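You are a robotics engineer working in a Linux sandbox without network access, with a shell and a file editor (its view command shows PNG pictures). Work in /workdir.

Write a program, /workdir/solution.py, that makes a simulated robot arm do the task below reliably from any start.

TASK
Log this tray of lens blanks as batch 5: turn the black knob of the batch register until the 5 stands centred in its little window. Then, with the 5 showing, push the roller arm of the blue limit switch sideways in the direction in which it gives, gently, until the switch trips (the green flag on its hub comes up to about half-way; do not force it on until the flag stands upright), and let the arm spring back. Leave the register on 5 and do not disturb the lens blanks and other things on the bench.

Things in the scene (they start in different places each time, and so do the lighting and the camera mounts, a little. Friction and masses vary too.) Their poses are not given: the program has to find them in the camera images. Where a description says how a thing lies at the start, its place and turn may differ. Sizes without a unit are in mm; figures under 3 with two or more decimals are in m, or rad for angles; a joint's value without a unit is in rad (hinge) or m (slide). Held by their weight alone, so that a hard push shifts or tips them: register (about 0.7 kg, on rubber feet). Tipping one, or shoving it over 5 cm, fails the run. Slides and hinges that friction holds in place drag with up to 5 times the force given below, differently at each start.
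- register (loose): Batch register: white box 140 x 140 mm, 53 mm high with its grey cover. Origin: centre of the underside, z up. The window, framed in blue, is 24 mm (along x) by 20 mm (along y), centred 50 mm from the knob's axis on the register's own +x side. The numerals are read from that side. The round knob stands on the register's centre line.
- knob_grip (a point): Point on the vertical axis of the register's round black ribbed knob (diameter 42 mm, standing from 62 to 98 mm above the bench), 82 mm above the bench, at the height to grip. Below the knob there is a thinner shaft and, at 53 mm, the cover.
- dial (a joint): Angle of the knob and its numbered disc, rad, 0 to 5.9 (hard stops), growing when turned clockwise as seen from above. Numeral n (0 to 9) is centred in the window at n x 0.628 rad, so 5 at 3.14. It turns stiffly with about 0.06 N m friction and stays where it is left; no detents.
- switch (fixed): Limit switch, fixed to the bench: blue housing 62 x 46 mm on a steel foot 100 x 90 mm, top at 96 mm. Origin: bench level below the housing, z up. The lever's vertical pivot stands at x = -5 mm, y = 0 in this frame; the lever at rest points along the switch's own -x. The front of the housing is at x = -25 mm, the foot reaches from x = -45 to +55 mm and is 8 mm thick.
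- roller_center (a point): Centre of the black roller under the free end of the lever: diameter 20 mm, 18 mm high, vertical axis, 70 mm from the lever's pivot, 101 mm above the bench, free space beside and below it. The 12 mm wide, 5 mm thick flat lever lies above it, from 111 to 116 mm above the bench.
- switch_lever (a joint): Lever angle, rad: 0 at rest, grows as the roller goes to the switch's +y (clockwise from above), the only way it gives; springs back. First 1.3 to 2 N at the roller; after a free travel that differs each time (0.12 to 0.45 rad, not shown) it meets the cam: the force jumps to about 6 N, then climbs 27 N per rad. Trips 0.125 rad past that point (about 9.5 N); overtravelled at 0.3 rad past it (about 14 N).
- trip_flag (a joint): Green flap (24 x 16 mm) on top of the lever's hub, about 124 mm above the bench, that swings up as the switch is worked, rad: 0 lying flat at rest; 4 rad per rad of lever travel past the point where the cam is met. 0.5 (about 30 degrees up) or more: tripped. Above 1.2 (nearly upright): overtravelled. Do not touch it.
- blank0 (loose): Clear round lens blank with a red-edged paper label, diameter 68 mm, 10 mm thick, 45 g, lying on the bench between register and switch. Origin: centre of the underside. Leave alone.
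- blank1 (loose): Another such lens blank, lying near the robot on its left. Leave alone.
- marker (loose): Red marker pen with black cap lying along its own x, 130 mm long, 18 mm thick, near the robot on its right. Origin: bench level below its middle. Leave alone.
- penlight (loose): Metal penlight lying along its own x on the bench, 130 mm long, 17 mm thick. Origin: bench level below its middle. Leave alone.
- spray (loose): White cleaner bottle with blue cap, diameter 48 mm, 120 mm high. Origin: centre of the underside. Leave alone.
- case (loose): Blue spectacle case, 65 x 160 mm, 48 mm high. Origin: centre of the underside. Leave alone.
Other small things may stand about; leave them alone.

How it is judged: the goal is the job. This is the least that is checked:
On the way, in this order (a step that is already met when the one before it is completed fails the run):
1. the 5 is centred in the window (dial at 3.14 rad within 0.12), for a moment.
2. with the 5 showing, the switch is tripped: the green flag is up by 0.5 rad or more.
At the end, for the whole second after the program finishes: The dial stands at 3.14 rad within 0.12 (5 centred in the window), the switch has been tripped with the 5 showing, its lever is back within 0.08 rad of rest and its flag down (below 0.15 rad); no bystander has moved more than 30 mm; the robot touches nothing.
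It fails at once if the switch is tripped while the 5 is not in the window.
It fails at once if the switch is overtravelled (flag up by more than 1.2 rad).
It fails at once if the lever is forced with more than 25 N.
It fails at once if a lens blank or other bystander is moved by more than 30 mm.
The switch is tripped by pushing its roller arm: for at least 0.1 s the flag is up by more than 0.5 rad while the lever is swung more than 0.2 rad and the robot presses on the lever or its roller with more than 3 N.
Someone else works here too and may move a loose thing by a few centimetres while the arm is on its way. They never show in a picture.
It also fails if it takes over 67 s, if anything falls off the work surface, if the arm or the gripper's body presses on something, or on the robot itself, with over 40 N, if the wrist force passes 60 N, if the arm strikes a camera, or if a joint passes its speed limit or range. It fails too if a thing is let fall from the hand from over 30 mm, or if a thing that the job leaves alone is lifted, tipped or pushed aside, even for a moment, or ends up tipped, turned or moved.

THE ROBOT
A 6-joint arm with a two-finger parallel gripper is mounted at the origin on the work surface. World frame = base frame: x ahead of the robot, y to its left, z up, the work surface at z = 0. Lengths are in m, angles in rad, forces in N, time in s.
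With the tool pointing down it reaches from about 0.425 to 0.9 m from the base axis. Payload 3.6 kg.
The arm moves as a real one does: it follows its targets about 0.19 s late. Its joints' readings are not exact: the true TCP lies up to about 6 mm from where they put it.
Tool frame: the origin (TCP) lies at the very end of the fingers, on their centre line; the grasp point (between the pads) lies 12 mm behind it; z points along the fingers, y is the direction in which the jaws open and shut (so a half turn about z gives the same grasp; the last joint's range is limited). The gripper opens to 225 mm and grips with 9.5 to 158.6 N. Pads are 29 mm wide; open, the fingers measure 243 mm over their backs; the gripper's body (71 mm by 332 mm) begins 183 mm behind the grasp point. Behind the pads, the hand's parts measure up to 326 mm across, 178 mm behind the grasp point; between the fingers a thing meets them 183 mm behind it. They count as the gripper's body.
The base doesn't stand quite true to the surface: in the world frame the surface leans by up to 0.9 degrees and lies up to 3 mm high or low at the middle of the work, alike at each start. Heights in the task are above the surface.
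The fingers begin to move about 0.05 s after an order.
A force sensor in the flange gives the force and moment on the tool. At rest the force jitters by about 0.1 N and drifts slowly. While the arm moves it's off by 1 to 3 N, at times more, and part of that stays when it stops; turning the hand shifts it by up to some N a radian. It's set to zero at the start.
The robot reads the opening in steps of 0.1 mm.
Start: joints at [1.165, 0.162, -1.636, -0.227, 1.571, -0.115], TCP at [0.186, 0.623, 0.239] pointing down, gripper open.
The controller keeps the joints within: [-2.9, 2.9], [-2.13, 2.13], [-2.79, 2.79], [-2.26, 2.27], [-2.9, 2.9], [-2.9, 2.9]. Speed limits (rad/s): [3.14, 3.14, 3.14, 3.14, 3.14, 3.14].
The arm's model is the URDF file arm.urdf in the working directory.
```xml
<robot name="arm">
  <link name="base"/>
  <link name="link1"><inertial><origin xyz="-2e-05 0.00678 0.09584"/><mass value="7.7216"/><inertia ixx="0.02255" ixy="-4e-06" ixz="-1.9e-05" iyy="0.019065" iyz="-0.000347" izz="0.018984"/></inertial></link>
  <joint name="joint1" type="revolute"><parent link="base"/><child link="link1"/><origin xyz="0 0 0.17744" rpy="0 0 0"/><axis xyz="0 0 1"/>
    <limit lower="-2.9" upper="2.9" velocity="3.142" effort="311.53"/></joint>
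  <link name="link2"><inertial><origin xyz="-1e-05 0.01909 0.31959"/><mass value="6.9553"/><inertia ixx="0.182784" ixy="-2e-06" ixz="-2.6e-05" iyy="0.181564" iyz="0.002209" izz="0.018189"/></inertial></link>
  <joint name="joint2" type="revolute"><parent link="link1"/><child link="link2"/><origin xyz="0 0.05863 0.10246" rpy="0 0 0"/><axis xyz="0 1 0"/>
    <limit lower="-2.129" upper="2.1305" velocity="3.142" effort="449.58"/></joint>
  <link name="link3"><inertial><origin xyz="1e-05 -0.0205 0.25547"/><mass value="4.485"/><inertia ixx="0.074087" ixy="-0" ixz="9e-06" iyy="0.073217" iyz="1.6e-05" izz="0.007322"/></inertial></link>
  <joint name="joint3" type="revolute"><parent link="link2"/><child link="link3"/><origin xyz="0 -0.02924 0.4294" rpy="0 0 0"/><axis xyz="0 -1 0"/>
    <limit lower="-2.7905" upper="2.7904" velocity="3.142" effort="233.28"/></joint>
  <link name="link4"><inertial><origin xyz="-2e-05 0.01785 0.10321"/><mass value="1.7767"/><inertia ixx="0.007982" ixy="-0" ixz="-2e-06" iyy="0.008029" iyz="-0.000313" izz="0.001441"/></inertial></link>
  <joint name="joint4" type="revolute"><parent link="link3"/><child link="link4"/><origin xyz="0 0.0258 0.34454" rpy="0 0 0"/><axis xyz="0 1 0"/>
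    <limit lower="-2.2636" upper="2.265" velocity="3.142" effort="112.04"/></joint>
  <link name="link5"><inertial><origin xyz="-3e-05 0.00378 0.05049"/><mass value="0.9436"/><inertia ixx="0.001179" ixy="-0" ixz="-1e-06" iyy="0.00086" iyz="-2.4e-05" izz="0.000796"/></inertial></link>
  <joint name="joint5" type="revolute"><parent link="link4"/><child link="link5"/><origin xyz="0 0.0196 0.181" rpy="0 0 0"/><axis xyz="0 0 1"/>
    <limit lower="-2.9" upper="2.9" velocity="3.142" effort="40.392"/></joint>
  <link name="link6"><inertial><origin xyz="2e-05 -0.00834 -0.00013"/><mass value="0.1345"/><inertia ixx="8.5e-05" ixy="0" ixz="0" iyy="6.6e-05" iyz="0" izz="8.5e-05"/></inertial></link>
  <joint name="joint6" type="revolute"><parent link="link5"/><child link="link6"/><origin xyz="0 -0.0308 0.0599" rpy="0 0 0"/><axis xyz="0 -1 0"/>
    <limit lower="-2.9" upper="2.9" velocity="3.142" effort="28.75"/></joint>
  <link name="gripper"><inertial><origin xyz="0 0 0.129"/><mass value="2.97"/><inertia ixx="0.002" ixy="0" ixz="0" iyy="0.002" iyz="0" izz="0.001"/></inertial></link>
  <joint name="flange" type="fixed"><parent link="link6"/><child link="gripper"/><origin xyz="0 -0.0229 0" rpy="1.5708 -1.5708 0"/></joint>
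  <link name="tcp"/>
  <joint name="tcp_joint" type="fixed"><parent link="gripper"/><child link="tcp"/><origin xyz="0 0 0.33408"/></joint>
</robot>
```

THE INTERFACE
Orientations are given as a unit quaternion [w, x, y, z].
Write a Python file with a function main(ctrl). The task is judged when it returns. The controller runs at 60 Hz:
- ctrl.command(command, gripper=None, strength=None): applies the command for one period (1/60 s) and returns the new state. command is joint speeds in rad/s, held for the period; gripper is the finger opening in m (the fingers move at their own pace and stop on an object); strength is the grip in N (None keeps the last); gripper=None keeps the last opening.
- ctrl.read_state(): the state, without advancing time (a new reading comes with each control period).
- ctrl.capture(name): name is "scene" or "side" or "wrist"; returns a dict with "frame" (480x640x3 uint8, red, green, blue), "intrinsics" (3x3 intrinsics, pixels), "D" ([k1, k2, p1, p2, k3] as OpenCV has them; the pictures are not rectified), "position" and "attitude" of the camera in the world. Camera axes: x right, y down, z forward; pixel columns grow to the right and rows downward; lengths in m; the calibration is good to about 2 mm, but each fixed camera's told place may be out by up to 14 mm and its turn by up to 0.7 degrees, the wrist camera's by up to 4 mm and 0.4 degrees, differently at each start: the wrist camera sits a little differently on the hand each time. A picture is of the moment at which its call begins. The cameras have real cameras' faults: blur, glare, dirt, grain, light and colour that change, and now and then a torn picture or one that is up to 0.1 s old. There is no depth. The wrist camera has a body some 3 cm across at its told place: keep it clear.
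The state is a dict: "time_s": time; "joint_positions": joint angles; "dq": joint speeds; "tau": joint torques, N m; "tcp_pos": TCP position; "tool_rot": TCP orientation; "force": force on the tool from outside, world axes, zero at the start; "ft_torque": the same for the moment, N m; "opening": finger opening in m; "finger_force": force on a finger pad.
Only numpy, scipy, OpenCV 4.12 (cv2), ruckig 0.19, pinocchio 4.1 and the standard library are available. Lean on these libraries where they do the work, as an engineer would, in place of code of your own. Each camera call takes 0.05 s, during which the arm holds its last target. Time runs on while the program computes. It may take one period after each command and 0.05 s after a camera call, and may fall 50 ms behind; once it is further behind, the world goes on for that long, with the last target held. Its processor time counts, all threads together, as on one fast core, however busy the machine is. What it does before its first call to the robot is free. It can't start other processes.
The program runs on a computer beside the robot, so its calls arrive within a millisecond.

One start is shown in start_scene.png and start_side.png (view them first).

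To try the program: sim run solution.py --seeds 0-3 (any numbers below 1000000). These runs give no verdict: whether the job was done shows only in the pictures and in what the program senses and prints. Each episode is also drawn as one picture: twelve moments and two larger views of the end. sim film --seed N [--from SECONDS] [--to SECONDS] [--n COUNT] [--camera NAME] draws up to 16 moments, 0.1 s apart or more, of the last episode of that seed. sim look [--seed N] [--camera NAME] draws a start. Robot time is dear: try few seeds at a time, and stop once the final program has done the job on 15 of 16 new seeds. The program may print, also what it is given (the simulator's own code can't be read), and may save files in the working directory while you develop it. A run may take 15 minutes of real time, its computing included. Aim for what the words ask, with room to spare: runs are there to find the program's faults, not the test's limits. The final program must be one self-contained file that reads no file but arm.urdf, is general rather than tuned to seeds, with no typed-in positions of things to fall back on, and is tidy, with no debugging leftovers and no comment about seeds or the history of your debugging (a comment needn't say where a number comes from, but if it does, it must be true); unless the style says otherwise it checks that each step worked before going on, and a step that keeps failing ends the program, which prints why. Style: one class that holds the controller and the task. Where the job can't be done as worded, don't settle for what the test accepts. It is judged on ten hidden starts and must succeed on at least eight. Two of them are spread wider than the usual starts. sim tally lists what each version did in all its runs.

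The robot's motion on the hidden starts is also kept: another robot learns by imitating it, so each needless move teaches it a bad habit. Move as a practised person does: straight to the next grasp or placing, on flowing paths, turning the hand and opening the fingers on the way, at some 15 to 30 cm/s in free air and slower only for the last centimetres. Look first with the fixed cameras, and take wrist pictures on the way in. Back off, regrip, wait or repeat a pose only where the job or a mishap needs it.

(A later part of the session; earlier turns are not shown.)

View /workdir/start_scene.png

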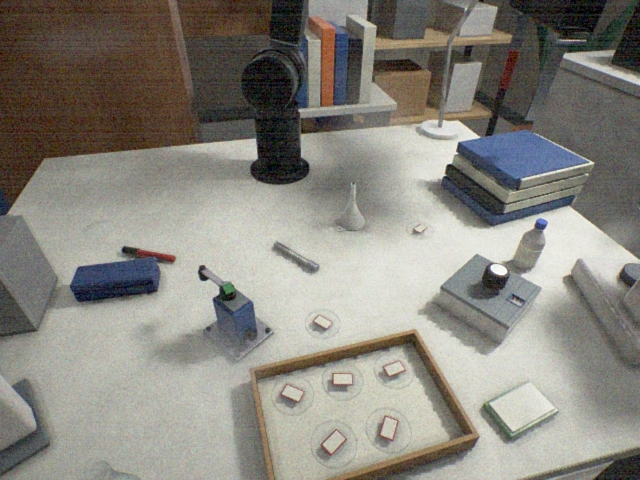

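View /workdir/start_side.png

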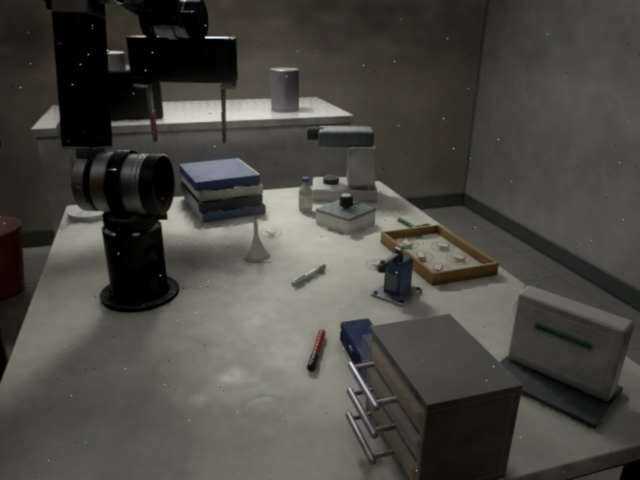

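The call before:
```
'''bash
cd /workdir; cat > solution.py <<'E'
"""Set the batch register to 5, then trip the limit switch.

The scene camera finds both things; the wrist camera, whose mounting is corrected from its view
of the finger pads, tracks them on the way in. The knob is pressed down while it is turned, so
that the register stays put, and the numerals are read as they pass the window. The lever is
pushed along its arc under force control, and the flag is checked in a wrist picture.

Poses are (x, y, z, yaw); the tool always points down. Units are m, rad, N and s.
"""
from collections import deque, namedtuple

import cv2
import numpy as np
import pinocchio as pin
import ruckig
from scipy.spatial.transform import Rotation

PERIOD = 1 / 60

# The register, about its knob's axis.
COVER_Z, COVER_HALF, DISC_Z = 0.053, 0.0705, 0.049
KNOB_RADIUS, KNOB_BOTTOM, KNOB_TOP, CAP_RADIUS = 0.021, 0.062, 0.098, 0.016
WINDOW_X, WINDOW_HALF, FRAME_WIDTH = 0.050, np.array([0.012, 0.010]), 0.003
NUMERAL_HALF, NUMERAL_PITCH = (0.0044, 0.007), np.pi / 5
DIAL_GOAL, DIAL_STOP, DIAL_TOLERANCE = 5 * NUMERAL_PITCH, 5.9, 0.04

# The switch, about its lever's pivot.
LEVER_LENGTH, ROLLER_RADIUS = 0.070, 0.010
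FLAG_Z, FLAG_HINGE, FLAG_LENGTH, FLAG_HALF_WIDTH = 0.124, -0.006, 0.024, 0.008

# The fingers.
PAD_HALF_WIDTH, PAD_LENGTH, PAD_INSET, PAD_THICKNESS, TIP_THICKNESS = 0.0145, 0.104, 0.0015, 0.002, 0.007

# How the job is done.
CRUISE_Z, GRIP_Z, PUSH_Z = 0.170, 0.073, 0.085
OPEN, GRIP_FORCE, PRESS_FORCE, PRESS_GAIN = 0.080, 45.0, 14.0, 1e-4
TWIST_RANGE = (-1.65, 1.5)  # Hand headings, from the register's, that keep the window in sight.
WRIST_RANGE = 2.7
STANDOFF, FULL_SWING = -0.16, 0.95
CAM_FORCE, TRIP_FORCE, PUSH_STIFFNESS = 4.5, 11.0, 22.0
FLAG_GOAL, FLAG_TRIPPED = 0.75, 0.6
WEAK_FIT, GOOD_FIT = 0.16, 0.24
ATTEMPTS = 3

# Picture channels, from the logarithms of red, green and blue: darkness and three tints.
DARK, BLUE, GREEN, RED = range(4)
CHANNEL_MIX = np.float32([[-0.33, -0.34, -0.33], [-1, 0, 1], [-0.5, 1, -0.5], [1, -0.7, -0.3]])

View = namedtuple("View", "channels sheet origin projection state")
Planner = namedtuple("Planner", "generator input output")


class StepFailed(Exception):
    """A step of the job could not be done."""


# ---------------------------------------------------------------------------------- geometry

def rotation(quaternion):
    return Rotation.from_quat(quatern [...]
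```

```text
seed 1: ran (20.55 s, 0.27 s of it while the program computed)
  peaks (forces smoothed over 0.04 s; joint_speed as a share of its limit): {'wrist_N': 19.69, 'joint_speed': 0.44}
  printed:
    Done: the register shows 5, and the switch was tripped and has sprung back.
    10770_1621_5745 T=19.1
seed 1 drawn, picture: /workdir/pics/film_5_1.png
1 run
d/run_10770_1621_5745.pkl
0.00 find register [ 0.6367 -0.2975  0.      0.5304] 0.38 [293ms]
0.00 find switch [ 0.6144  0.3066  0.     -0.222 ] 0.26 [159ms]
3.50 mount_error [ 2.7  3.5 -0.5] 0.63 [15ms]
3.50 find register [ 0.7083 -0.312   0.      0.1327] 0.09 [187ms]
3.50 track register [ 0.6311 -0.2734  0.0043  0.6543] 0.10 tcp [ 0.687 -0.034  0.189] [227ms]
3.80 mount_error [ 3.2  3.4 -0.6] 0.61 [8ms]
3.80 find register [ 0.626  -0.2975  0.      0.5152] 0.22 [87ms]
3.80 track register [ 0.6259 -0.2995 -0.0034  0.5148] 0.22 tcp [ 0.682 -0.104  0.185] [107ms]
3.80 read_window [ 0.6259 -0.2995 -0.0034  0.5148] psi 1.36 5.306 lead 0.1 [6ms]
4.10 mount_error [ 3.3  3.3 -0.9] 0.60 [12ms]
4.10 track register [ 0.6266 -0.3006 -0.0033  0.5445] 0.35 tcp [ 0.668 -0.18   0.181] [19ms]
4.10 read_window [ 0.6266 -0.3006 -0.0033  0.5445] psi 1.38 2.144 lead 0.0 [4ms]
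4.40 mount_error [ 3.5  3.5 -1.5] 0.60 [8ms]
4.40 track register [ 6.255e-01 -2.988e-01  1.000e-04  5.377e-01] 0.41 tcp [ 0.648 -0.256  0.181] [15ms]
4.40 read_window [ 6.255e-01 -2.988e-01  1.000e-04  5.377e-01] psi 1.43 0.878 lead 0.8 [4ms]
4.70 mount_error [ 3.4  3.6 -4.4] 0.63 [7ms]
4.70 track register [ 6.247e-01 -2.985e-01  1.000e-04  5.386e-01] 0.47 tcp [ 0.632 -0.294  0.164] [15ms]
4.70 read_window [ 6.247e-01 -2.985e-01  1.000e-04  5.386e-01] psi 1.48 2.134 lead 0.1 [8ms]
5.17 == approach -> None
5.55 == grip_knob -> True
5.80 read_window [ 0.6261 -0.2979  0.0022  0.532 ] psi 1.51 0.868 lead 0.8 [8ms]
6.00 read_window [ 0.6264 -0.2982  0.0013  0.532 ] psi 1.50 0.868 lead 1.9 [4ms]
6.20 read_window [ 0.6264 -0.298   0.0012  0.5316] psi 1.45 0.928 lead 0.4 [8ms]
6.40 read_window [ 6.272e-01 -2.986e-01  1.000e-04  5.206e-01] psi 1.34 0.878 lead 1.3 [7ms]
6.60 read_window [ 0.6272 -0.2981  0.0014  0.4996] psi 1.18 0.559 lead 1.1 [3ms]
6.95 read_window [ 0.6282 -0.297   0.0034  0.4999] psi 0.80 1.027 lead 0.0 [4ms]
7.30 read_window [ 6.285e-01 -2.991e-01 -2.000e-04  5.371e-01] psi 0.34 1.396 lead 7.7 [3ms]
7.65 read_window [ 6.286e-01 -2.990e-01  4.000e-04  5.291e-01] psi -0.07 1.805 lead 5.8 [8ms]
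8.00 read_window [ 0.6292 -0.3002  0.0017  0.5321] psi -0.50 2.224 lead 0.3 [8ms]
8.35 read_window [ 0.6282 -0.3004  0.0007  0.5316] psi -0.91 2.573 lead 11.0 [8ms]
8.70 read_window [ 6.281e-01 -3.010e-01 -1.000e-04  5.411e-01] psi -1.27 5.515 lead 1.0 [4ms]
9.05 read_window [ 0.6281 -0.3015  0.0013  0.5411] psi -1.39 3.122 lead 8.1 [7ms]
9.05 == turn_knob -> True
9.72 == release_knob -> None
11.27 find switch [0.6106 0.2995 0.     2.3841] 0.18 [119ms]
11.27 track switch [6.1040e-01 2.9950e-01 1.0000e-04 2.3841e+00] 0.18 tcp [0.65  0.048 0.171] [151ms]
11.57 track switch [ 0.5988  0.3226 -0.0061  2.4341] 0.25 tcp [0.631 0.129 0.171] [27ms]
11.88 find switch [ 0.5987  0.3216  0.     -0.2621] 0.24 [135ms]
11.88 track switch [ 0.5899  0.3269 -0.0032  2.5426] 0.22 tcp [0.617 0.189 0.171] [167ms]
12.20 find switch [ 0.5935  0.324   0.     -0.2403] 0.34 [119ms]
12.20 track switch [ 0.5962  0.3219  0.0064 -0.2325] 0.36 tcp [0.622 0.212 0.173] [151ms]
12.50 track switch [ 0.5996  0.3222  0.0062 -0.2646] 0.35 tcp [0.628 0.224 0.173] [19ms]
12.80 track switch [ 0.599   0.3229  0.006  -0.2667] 0.37 tcp [0.622 0.239 0.173] [23ms]
13.12 track switch [ 0.599   0.3233  0.0065 -0.2418] 0.38 tcp [0.603 0.255 0.17 ] [20ms]
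13.42 track switch [ 0.5998  0.3241  0.008  -0.26  ] 0.40 tcp [0.586 0.27  0.17 ] [24ms]
13.73 track switch [ 0.6002  0.3233  0.007  -0.2611] 0.40 tcp [0.569 0.284 0.17 ] [24ms]
14.03 track switch [ 0.6001  0.3226  0.006  -0.26  ] 0.43 tcp [0.552 0.297 0.162] [24ms]
14.35 track switch [ 0.5998  0.3228  0.0049 -0.2681] 0.44 tcp [0.535 0.309 0.145] [23ms]
14.65 track switch [ 0.6001  0.3228  0.0059 -0.2611] 0.46 tcp [0.528 0.313 0.139] [23ms]
14.97 == approach -> None
17.05 == push_to -> True
17.05 flag_angle 0.55 0.45 [44ms]
19.15 == let_lever_back -> None
0.35 [0.1862 0.6225 0.238 ] 1.280 [-0.1  0.2  0.5] 0.008 0.2249 0.00 0.00
0.48 [0.1863 0.6224 0.238 ] 1.280 [-0.2  0.   0.2] -0.004 0.2165 0.00 0.00
0.62 [0.1872 0.6224 0.2382] 1.286 [-1.9  0.5 -0.7] -0.018 0.1991 0.00 0.00
0.75 [0.1973 0.622  0.2388] 1.307 [-1.9  1.7 -0.7] 0.003 0.1812 0.00 0.00
0.88 [0.2175 0.6172 0.2368] 1.330 [-2.4  1.6  0.1] -0.000 0.1632 0.00 0.00
1.02 [0.2482 0.6076 0.2348] 1.355 [-1.   0.9  0.9] -0.000 0.1453 0.00 0.00
1.15 [0.2854 0.5932 0.2326] 1.381 [-1.3  1.  -1.3] -0.005 0.1272 0.00 0.00
1.28 [0.3243 0.575  0.2304] 1.407 [0.7 2.2 0.8] -0.007 0.1092 0.00 0.00
1.42 [0.3627 0.5539 0.2281] 1.432 [1.4 1.8 0. ] -0.009 0.0913 0.00 0.00
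1.55 [0.3998 0.53   0.2259] 1.458 [0.9 2.4 0.4] -0.002 0.0808 0.00 0.00
1.68 [0.4354 0.5036 0.2236] 1.485 [0.6 1.9 0.2] -0.004 0.0800 0.00 0.00
1.82 [0.4692 0.4747 0.2213] 1.511 [1.5 2.8 1. ] -0.005 0.0800 0.00 0.00
1.95 [0.5011 0.4436 0.2189] 1.537 [ 2.8  2.9 -0.5] -0.011 0.0800 0.00 0.00
2.08 [0.5309 0.4103 0.2165] 1.563 [2.7 3.5 0.1] -0.006 0.0800 0.00 0.00
2.22 [0.5585 0.375  0.2141] 1.589 [ 2.8  2.4 -0.7] -0.019 0.0800 0.00 0.00
2.35 [0.5837 0.3378 0.2117] 1.615 [2.2 2.9 0.8] -0.024 0.0800 0.00 0.00
2.48 [0.6064 0.2989 0.2092] 1.641 [ 2.9  2.9 -0.3] -0.016 0.0800 0.00 0.00
2.62 [0.6264 0.2585 0.2066] 1.667 [3.3 3.2 1.8] -0.032 0.0800 0.00 0.00
2.75 [0.6438 0.2167 0.2041] 1.693 [2.6 2.6 1.7] -0.029 0.0800 0.00 0.00
2.88 [0.6583 0.1738 0.2015] 1.719 [1.8 3.6 0.6] -0.018 0.0800 0.00 0.00
3.02 [0.6699 0.1298 0.1989] 1.745 [ 3.   3.  -0.2] -0.051 0.0800 0.00 0.00
3.15 [0.6785 0.0851 0.1962] 1.771 [3.2 3.4 0.9] -0.030 0.0800 0.00 0.00
3.28 [0.6842 0.0399 0.1935] 1.797 [ 3.4  4.1 -0.4] -0.034 0.0800 0.00 0.00
3.42 [ 0.6867 -0.0058  0.1908] 1.823 [4.3 4.  1.1] -0.035 0.0800 0.00 0.00
3.68 [ 0.684  -0.0832  0.1861] 1.866 [ 2.5  2.8 -1.2] -0.048 0.0800 0.00 0.00
3.87 [ 0.6796 -0.1207  0.1839] 1.889 [ 2.2  2.  -0.8] -0.031 0.0800 0.00 0.00
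4.00 [ 0.6742 -0.152   0.182 ] 1.906 [ 3.1  6.4 -0.8] -0.056 0.0800 0.00 0.00
4.18 [ 0.6624 -0.205   0.1809] 1.933 [ 1.9 -0.1  0.1] -0.053 0.0800 0.00 0.00
4.32 [ 0.6535 -0.2368  0.181 ] 1.950 [3.7 3.8 0. ] -0.046 0.0800 0.00 0.00
4.50 [ 0.6404 -0.274   0.1781] 1.981 [2.3 2.9 1.3] -0.062 0.0800 0.00 0.00
4.63 [ 0.6341 -0.289   0.1712] 2.003 [3.8 3.7 2. ] -0.059 0.0800 0.00 0.00
4.82 [ 0.629  -0.2979  0.1493] 2.028 [ 2.4  4.3 -0.5] -0.058 0.0800 0.00 0.00
4.95 [ 0.6284 -0.2995  0.1332] 2.035 [2.4 3.7 0.9] -0.052 0.0800 0.00 0.00
5.08 [ 0.6281 -0.2996  0.1137] 2.038 [2.3 5.5 0.6] -0.062 0.0800 0.00 0.00
5.22 [ 0.6277 -0.2994  0.0951] 2.038 [ 3.   5.3 -0.9] -0.060 0.0800 0.00 0.00
5.35 [ 0.6272 -0.2992  0.0826] 2.039 [ 2.7  3.6 -0.8] -0.058 0.0675 0.00 0.00
5.48 [ 0.6266 -0.2992  0.0769] 2.039 [ 2.6  4.8 -0.3] -0.075 0.0498 0.00 0.00
5.62 [ 0.6266 -0.2997  0.0758] 2.038 [-6.5 11.1 16.8] -0.051 0.0413 44.97 0.01
5.75 [ 0.6267 -0.2998  0.0758] 2.039 [-5.8 10.7 16.7] -0.053 0.0413 44.97 -0.04
5.93 [ 0.6268 -0.2998  0.0758] 2.038 [-6.  10.2 16.8] -0.052 0.0413 44.97 -0.08
6.12 [ 0.6268 -0.2999  0.0758] 2.008 [-5.8 10.4 16.6] 0.160 0.0413 44.97 -0.12
6.30 [ 0.6267 -0.2998  0.0758] 1.923 [-5.5  9.8 16.3] 0.177 0.0413 44.96 -0.17
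6.48 [ 0.6268 -0.2998  0.0758] 1.784 [-5.   8.6 16.2] 0.174 0.0413 44.96 -0.21
6.67 [ 0.6268 -0.2998  0.0758] 1.609 [-5.8  7.4 17.4] 0.201 0.0413 44.96 -0.25
6.80 [ 0.6268 -0.2998  0.0758] 1.477 [-5.6  7.6 15.6] 0.231 0.0413 44.96 -0.29
6.93 [ 0.6268 -0.2998  0.0758] 1.317 [-6.4  6.5 16.7] 0.236 0.0413 44.97 -0.33
7.12 [ 0.6268 -0.2998  0.0758] 1.100 [-6.7  6.3 17.1] 0.258 0.0413 45.01 -0.37
7.25 [ 0.6268 -0.2998  0.0758] 0.941 [-6.7  4.3 16. ] 0.269 0.0413 45.03 -0.41
7.43 [ 0.6268 -0.2998  0.0758] 0.716 [-6.5  3.8 16. ] 0.260 0.0413 45.08 -0.44
7.57 [ 0.6268 -0.2998  0.0758] 0.564 [-7.4  2.8 15.3] 0.247 0.0413 45.10 -0.47
7.75 [ 0.6269 -0.2998  0.0758] 0.331 [-7.7  0.8 15.7] 0.206 0.0413 45.14 -0.50
7.88 [ 0.6269 -0.2997  0.0758] 0.184 [-8.   1.4 14.5] 0.218 0.0413 45.14 -0.52
8.07 [ 0.6269 -0.2997  0.0758] -0.051 [-9.4  2.7 14.4] 0.172 0.0413 45.14 -0.54
8.20 [ 0.6269 -0.2998  0.0758] -0.197 [-8.7  2.4 13.4] 0.184 0.0413 45.14 -0.55
8.33 [ 0.627  -0.2998  0.0759] -0.361 [-11.    2.4  12. ] 0.160 0.0413 45.13 -0.55
8.52 [ 0.627  -0.2998  0.0759] -0.566 [-11.5   3.5  12.6] 0.132 0.0413 45.11 -0.53
8.65 [ 0.627  -0.2999  0.0759] -0.686 [-11.1   3.5  12.7] 0.088 0.0413 45.09 -0.52
8.83 [ 0.6271 -0.2999  0.076 ] -0.799 [-12.5   5.1  12.4] 0.064 0.0413 45.06 -0.51
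8.97 [ 0.6271 -0.2999  0.076 ] -0.835 [-12.6   5.5  11.8] 0.059 0.0413 45.05 -0.49
9.15 [ 0.6271 -0.2999  0.076 ] -0.851 [-12.2   5.3  12.3] 0.064 0.0413 45.05 -0.47
9.28 [ 0.6268 -0.2998  0.0753] -0.856 [-11.3   5.9   0.2] -0.131 0.0539 0.00 -0.38
9.42 [ 0.6267 -0.2997  0.075 ] -0.860 [-11.6   5.4   0. ] -0.132 0.0714 0.00 -0.06
9.55 [ 0.6262 -0.2994  0.0746] -0.862 [-9.7  5.2  2.7] -0.134 0.0795 0.00 -0.01
9.68 [ 0.6212 -0.2963  0.0764] -0.863 [-11.8   5.7  -3.8] -0.127 0.0800 0.00 -0.00
9.82 [ 0.6232 -0.2976  0.0952] -0.863 [-10.1   5.5   0.9] -0.143 0.0771 0.00 0.00
9.95 [ 0.6231 -0.2975  0.1153] -0.863 [-10.8   5.4  -0.6] -0.144 0.0610 0.00 0.00
10.08 [ 0.6227 -0.293   0.1358] -0.853 [-10.7   3.3   0.8] -0.152 0.0431 0.00 0.00
10.22 [ 0.6263 -0.2766  0.1528] -0.815 [-11.8   1.7   2.2] -0.150 0.0251 0.00 0.00
10.35 [ 0.6346 -0.2473  0.1633] -0.765 [-11.3   2.7   1.1] -0.133 0.0071 0.00 0.00
10.48 [ 0.6469 -0.2104  0.1705] -0.709 [-9.5  2.1  2.5] -0.114 0.0005 0.00 0.00
10.62 [ 0.6555 -0.1677  0.1724] -0.660 [-9.8  3.3 -0.1] -0.119 0.0004 0.00 0.00
10.75 [ 0.6598 -0.123   0.172 ] -0.612 [-10.7   3.8  -0.7] -0.121 0.0004 0.00 0.00
10.88 [ 0.6609 -0.0781  0.1713] -0.563 [-10.8   2.7  -0.1] -0.098 0.0004 0.00 0.00
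11.02 [ 0.6594 -0.0336  0.1708] -0.515 [-10.9   2.6   0.4] -0.088 0.0004 0.00 0.00
11.15 [0.6558 0.0103 0.1709] -0.467 [-9.4  2.4 -0.2] -0.093 0.0004 0.00 0.00
11.33 [0.6462 0.0693 0.1709] -0.401 [-10.8   7.4   0.6] -0.087 0.0004 0.00 0.00
11.47 [0.6382 0.1029 0.1709] -0.362 [-8.8  0.6 -0.7] -0.089 0.0004 0.00 0.00
11.65 [0.6264 0.1496 0.1709] -0.293 [-10.7   3.9   0.3] -0.072 0.0004 0.00 0.00
11.78 [0.6201 0.1739 0.1709] -0.223 [-8.8  2.   0.1] -0.076 0.0004 0.00 0.00
11.97 [0.6169 0.1982 0.1714] -0.049 [-8.2  0.6  0.4] -0.033 0.0004 0.00 0.00
12.10 [0.6191 0.2071 0.1722] 0.082 [-7.3  0.7 -1.2] -0.046 0.0004 0.00 0.00
12.28 [0.6242 0.2153 0.1731] 0.307 [-6.5 -0.6  0.1] 0.003 0.0004 0.00 0.00
12.42 [0.6267 0.2198 0.173 ] 0.449 [-5.9 -2.3  1.3] -0.006 0.0004 0.00 0.00
12.60 [0.6265 0.2288 0.173 ] 0.655 [-3.9 -0.9  0.8] 0.016 0.0004 0.00 0.00
12.73 [0.624  0.2355 0.173 ] 0.762 [-3.3 -2.3  1.3] 0.004 0.0004 0.00 0.00
12.92 [0.6154 0.2453 0.1718] 0.865 [-1.4 -1.1  1.3] 0.010 0.0004 0.00 0.00
13.05 [0.6068 0.2515 0.1704] 0.896 [-2.6 -1.  -0. ] 0.011 0.0004 0.00 0.00
13.23 [0.5961 0.2614 0.1705] 0.882 [-1.5 -0.9  0.4] 0.009 0.0004 0.00 0.00
13.37 [0.5891 0.2674 0.1705] 0.827 [-2.1 -1.   0.6] 0.006 0.0004 0.00 0.00
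13.55 [0.5788 0.2761 0.1705] 0.683 [-3.5 -1.   0.6] 0.004 0.0004 0.00 0.00
13.68 [0.5717 0.2818 0.1705] 0.551 [-3.9 -2.1 -0.1] -0.006 0.0004 0.00 0.00
13.87 [0.5611 0.29   0.1692] 0.338 [-5.4 -1.1  0.5] -0.001 0.0004 0.00 0.00
14.00 [0.5542 0.2955 0.1643] 0.199 [-6.8 -1.1  1.5] -0.032 0.0004 0.00 0.00
14.18 [0.5439 0.3031 0.153 ] 0.040 [-6.2 -0.9  1.3] -0.040 0.0004 0.00 0.00
14.32 [0.5369 0.308  0.1463] -0.033 [-8.9  0.6  0.4] -0.051 0.0004 0.00 0.00
14.50 [0.5294 0.3122 0.1412] -0.083 [-9.6  1.5 -0.3] -0.047 0.0004 0.00 0.00
14.63 [0.5281 0.3131 0.1395] -0.095 [-8.6  0.7  0.5] -0.039 0.0004 0.00 0.00
14.82 [0.5285 0.3136 0.1318] -0.100 [-9.1  0.4  2. ] -0.045 0.0004 0.00 0.00
14.95 [0.528  0.3134 0.1176] -0.100 [-9.3  0.  -0.1] -0.050 0.0004 0.00 0.00
15.08 [0.5275 0.3132 0.1037] -0.101 [-8.9  0.1 -0.1] -0.052 0.0004 0.00 0.00
15.22 [0.5272 0.3137 0.0956] -0.111 [-9.5  0.3 -1.1] -0.052 0.0004 0.00 0.00
15.35 [0.5267 0.3166 0.0926] -0.146 [-8.4  0.2  0.9] -0.051 0.0004 0.00 0.00
15.48 [0.5243 0.3195 0.0899] -0.197 [-9.5  0.5  0.8] -0.062 0.0004 0.00 0.00
15.62 [0.522  0.3227 0.0874] -0.255 [-10.5   0.8  -0.4] -0.084 0.0004 0.00 0.00
15.75 [0.5226 0.3272 0.0876] -0.314 [-10.8   0.9  -0.9] -0.068 0.0004 0.70 0.00
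15.88 [0.5238 0.3318 0.0879] -0.374 [-11.1   0.5  -1.4] -0.080 0.0004 0.71 0.00
16.02 [0.5254 0.3366 0.0884] -0.434 [-11.5   0.7  -0.9] -0.093 0.0004 0.76 0.00
16.15 [0.5265 0.3409 0.0885] -0.494 [-11.9   1.2  -1. ] -0.100 0.0004 0.80 0.00
16.28 [0.5278 0.3452 0.0885] -0.554 [-11.8   1.8  -1. ] -0.107 0.0004 0.84 0.00
16.42 [0.5293 0.3493 0.0885] -0.614 [-12.4   1.9  -0.3] -0.108 0.0004 1.06 0.00
16.55 [0.5308 0.3531 0.0882] -0.674 [-15.8  -1.4   1.6] -0.113 0.0004 3.30 0.00
16.68 [0.5327 0.3569 0.0882] -0.734 [-16.5  -1.7   3.3] -0.126 0.0004 3.98 0.00
16.82 [0.5348 0.3607 0.0881] -0.794 [-18.3  -1.1   3.4] -0.136 0.0004 4.66 0.00
16.95 [0.5367 0.3636 0.088 ] -0.842 [-19.3  -1.6   5. ] -0.138 0.0004 5.18 0.00
17.13 [0.5376 0.3651 0.088 ] -0.866 [-19.9  -1.3   5.1] -0.138 0.0004 5.43 0.00
17.27 [0.5378 0.3653 0.088 ] -0.869 [-19.7  -1.3   4.9] -0.140 0.0004 5.46 0.00
17.40 [0.5378 0.3653 0.088 ] -0.859 [-19.7  -2.1   4.9] -0.153 0.0004 5.46 0.00
17.53 [0.5355 0.364  0.0873] -0.797 [-17.5  -0.2   9.8] -0.147 0.0004 5.12 0.00
17.67 [0.5316 0.3583 0.087 ] -0.700 [-16.2  -0.9   9.8] -0.124 0.0004 4.06 0.00
17.80 [0.5284 0.3508 0.087 ] -0.587 [-13.    1.2   4.4] -0.105 0.0004 1.69 0.00
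17.93 [0.5257 0.3425 0.0867] -0.469 [-11.3   3.    2.1] -0.085 0.0004 0.77 0.00
18.07 [0.5243 0.3339 0.0867] -0.350 [-10.3   1.9   2.3] -0.068 0.0004 0.69 0.00
18.20 [0.5238 0.3257 0.0867] -0.239 [-9.5 -0.   1.4] -0.053 0.0004 0.63 0.00
18.33 [0.5244 0.3202 0.0882] -0.160 [-9.2  0.6 -1.7] -0.042 0.0004 0.00 0.00
18.47 [0.5231 0.3165 0.0934] -0.121 [-10.    0.1  -2.5] -0.041 0.0004 0.00 0.00
18.60 [0.5226 0.3145 0.1078] -0.108 [-9.4  0.6 -0.4] -0.048 0.0004 0.00 0.00
18.73 [0.5234 0.3144 0.1273] -0.105 [-9.4 -0.2  0.3] -0.052 0.0004 0.00 0.00
18.87 [0.5238 0.3145 0.1458] -0.104 [-9.1  0.6  2. ] -0.051 0.0004 0.00 0.00
19.00 [0.5242 0.3144 0.1586] -0.102 [-9.4  1.   0.4] -0.043 0.0004 0.00 0.00
19.13 [0.5254 0.314  0.1657] -0.102 [-9.2  0.2  0.7] -0.057 0.0004 0.00 0.00
```

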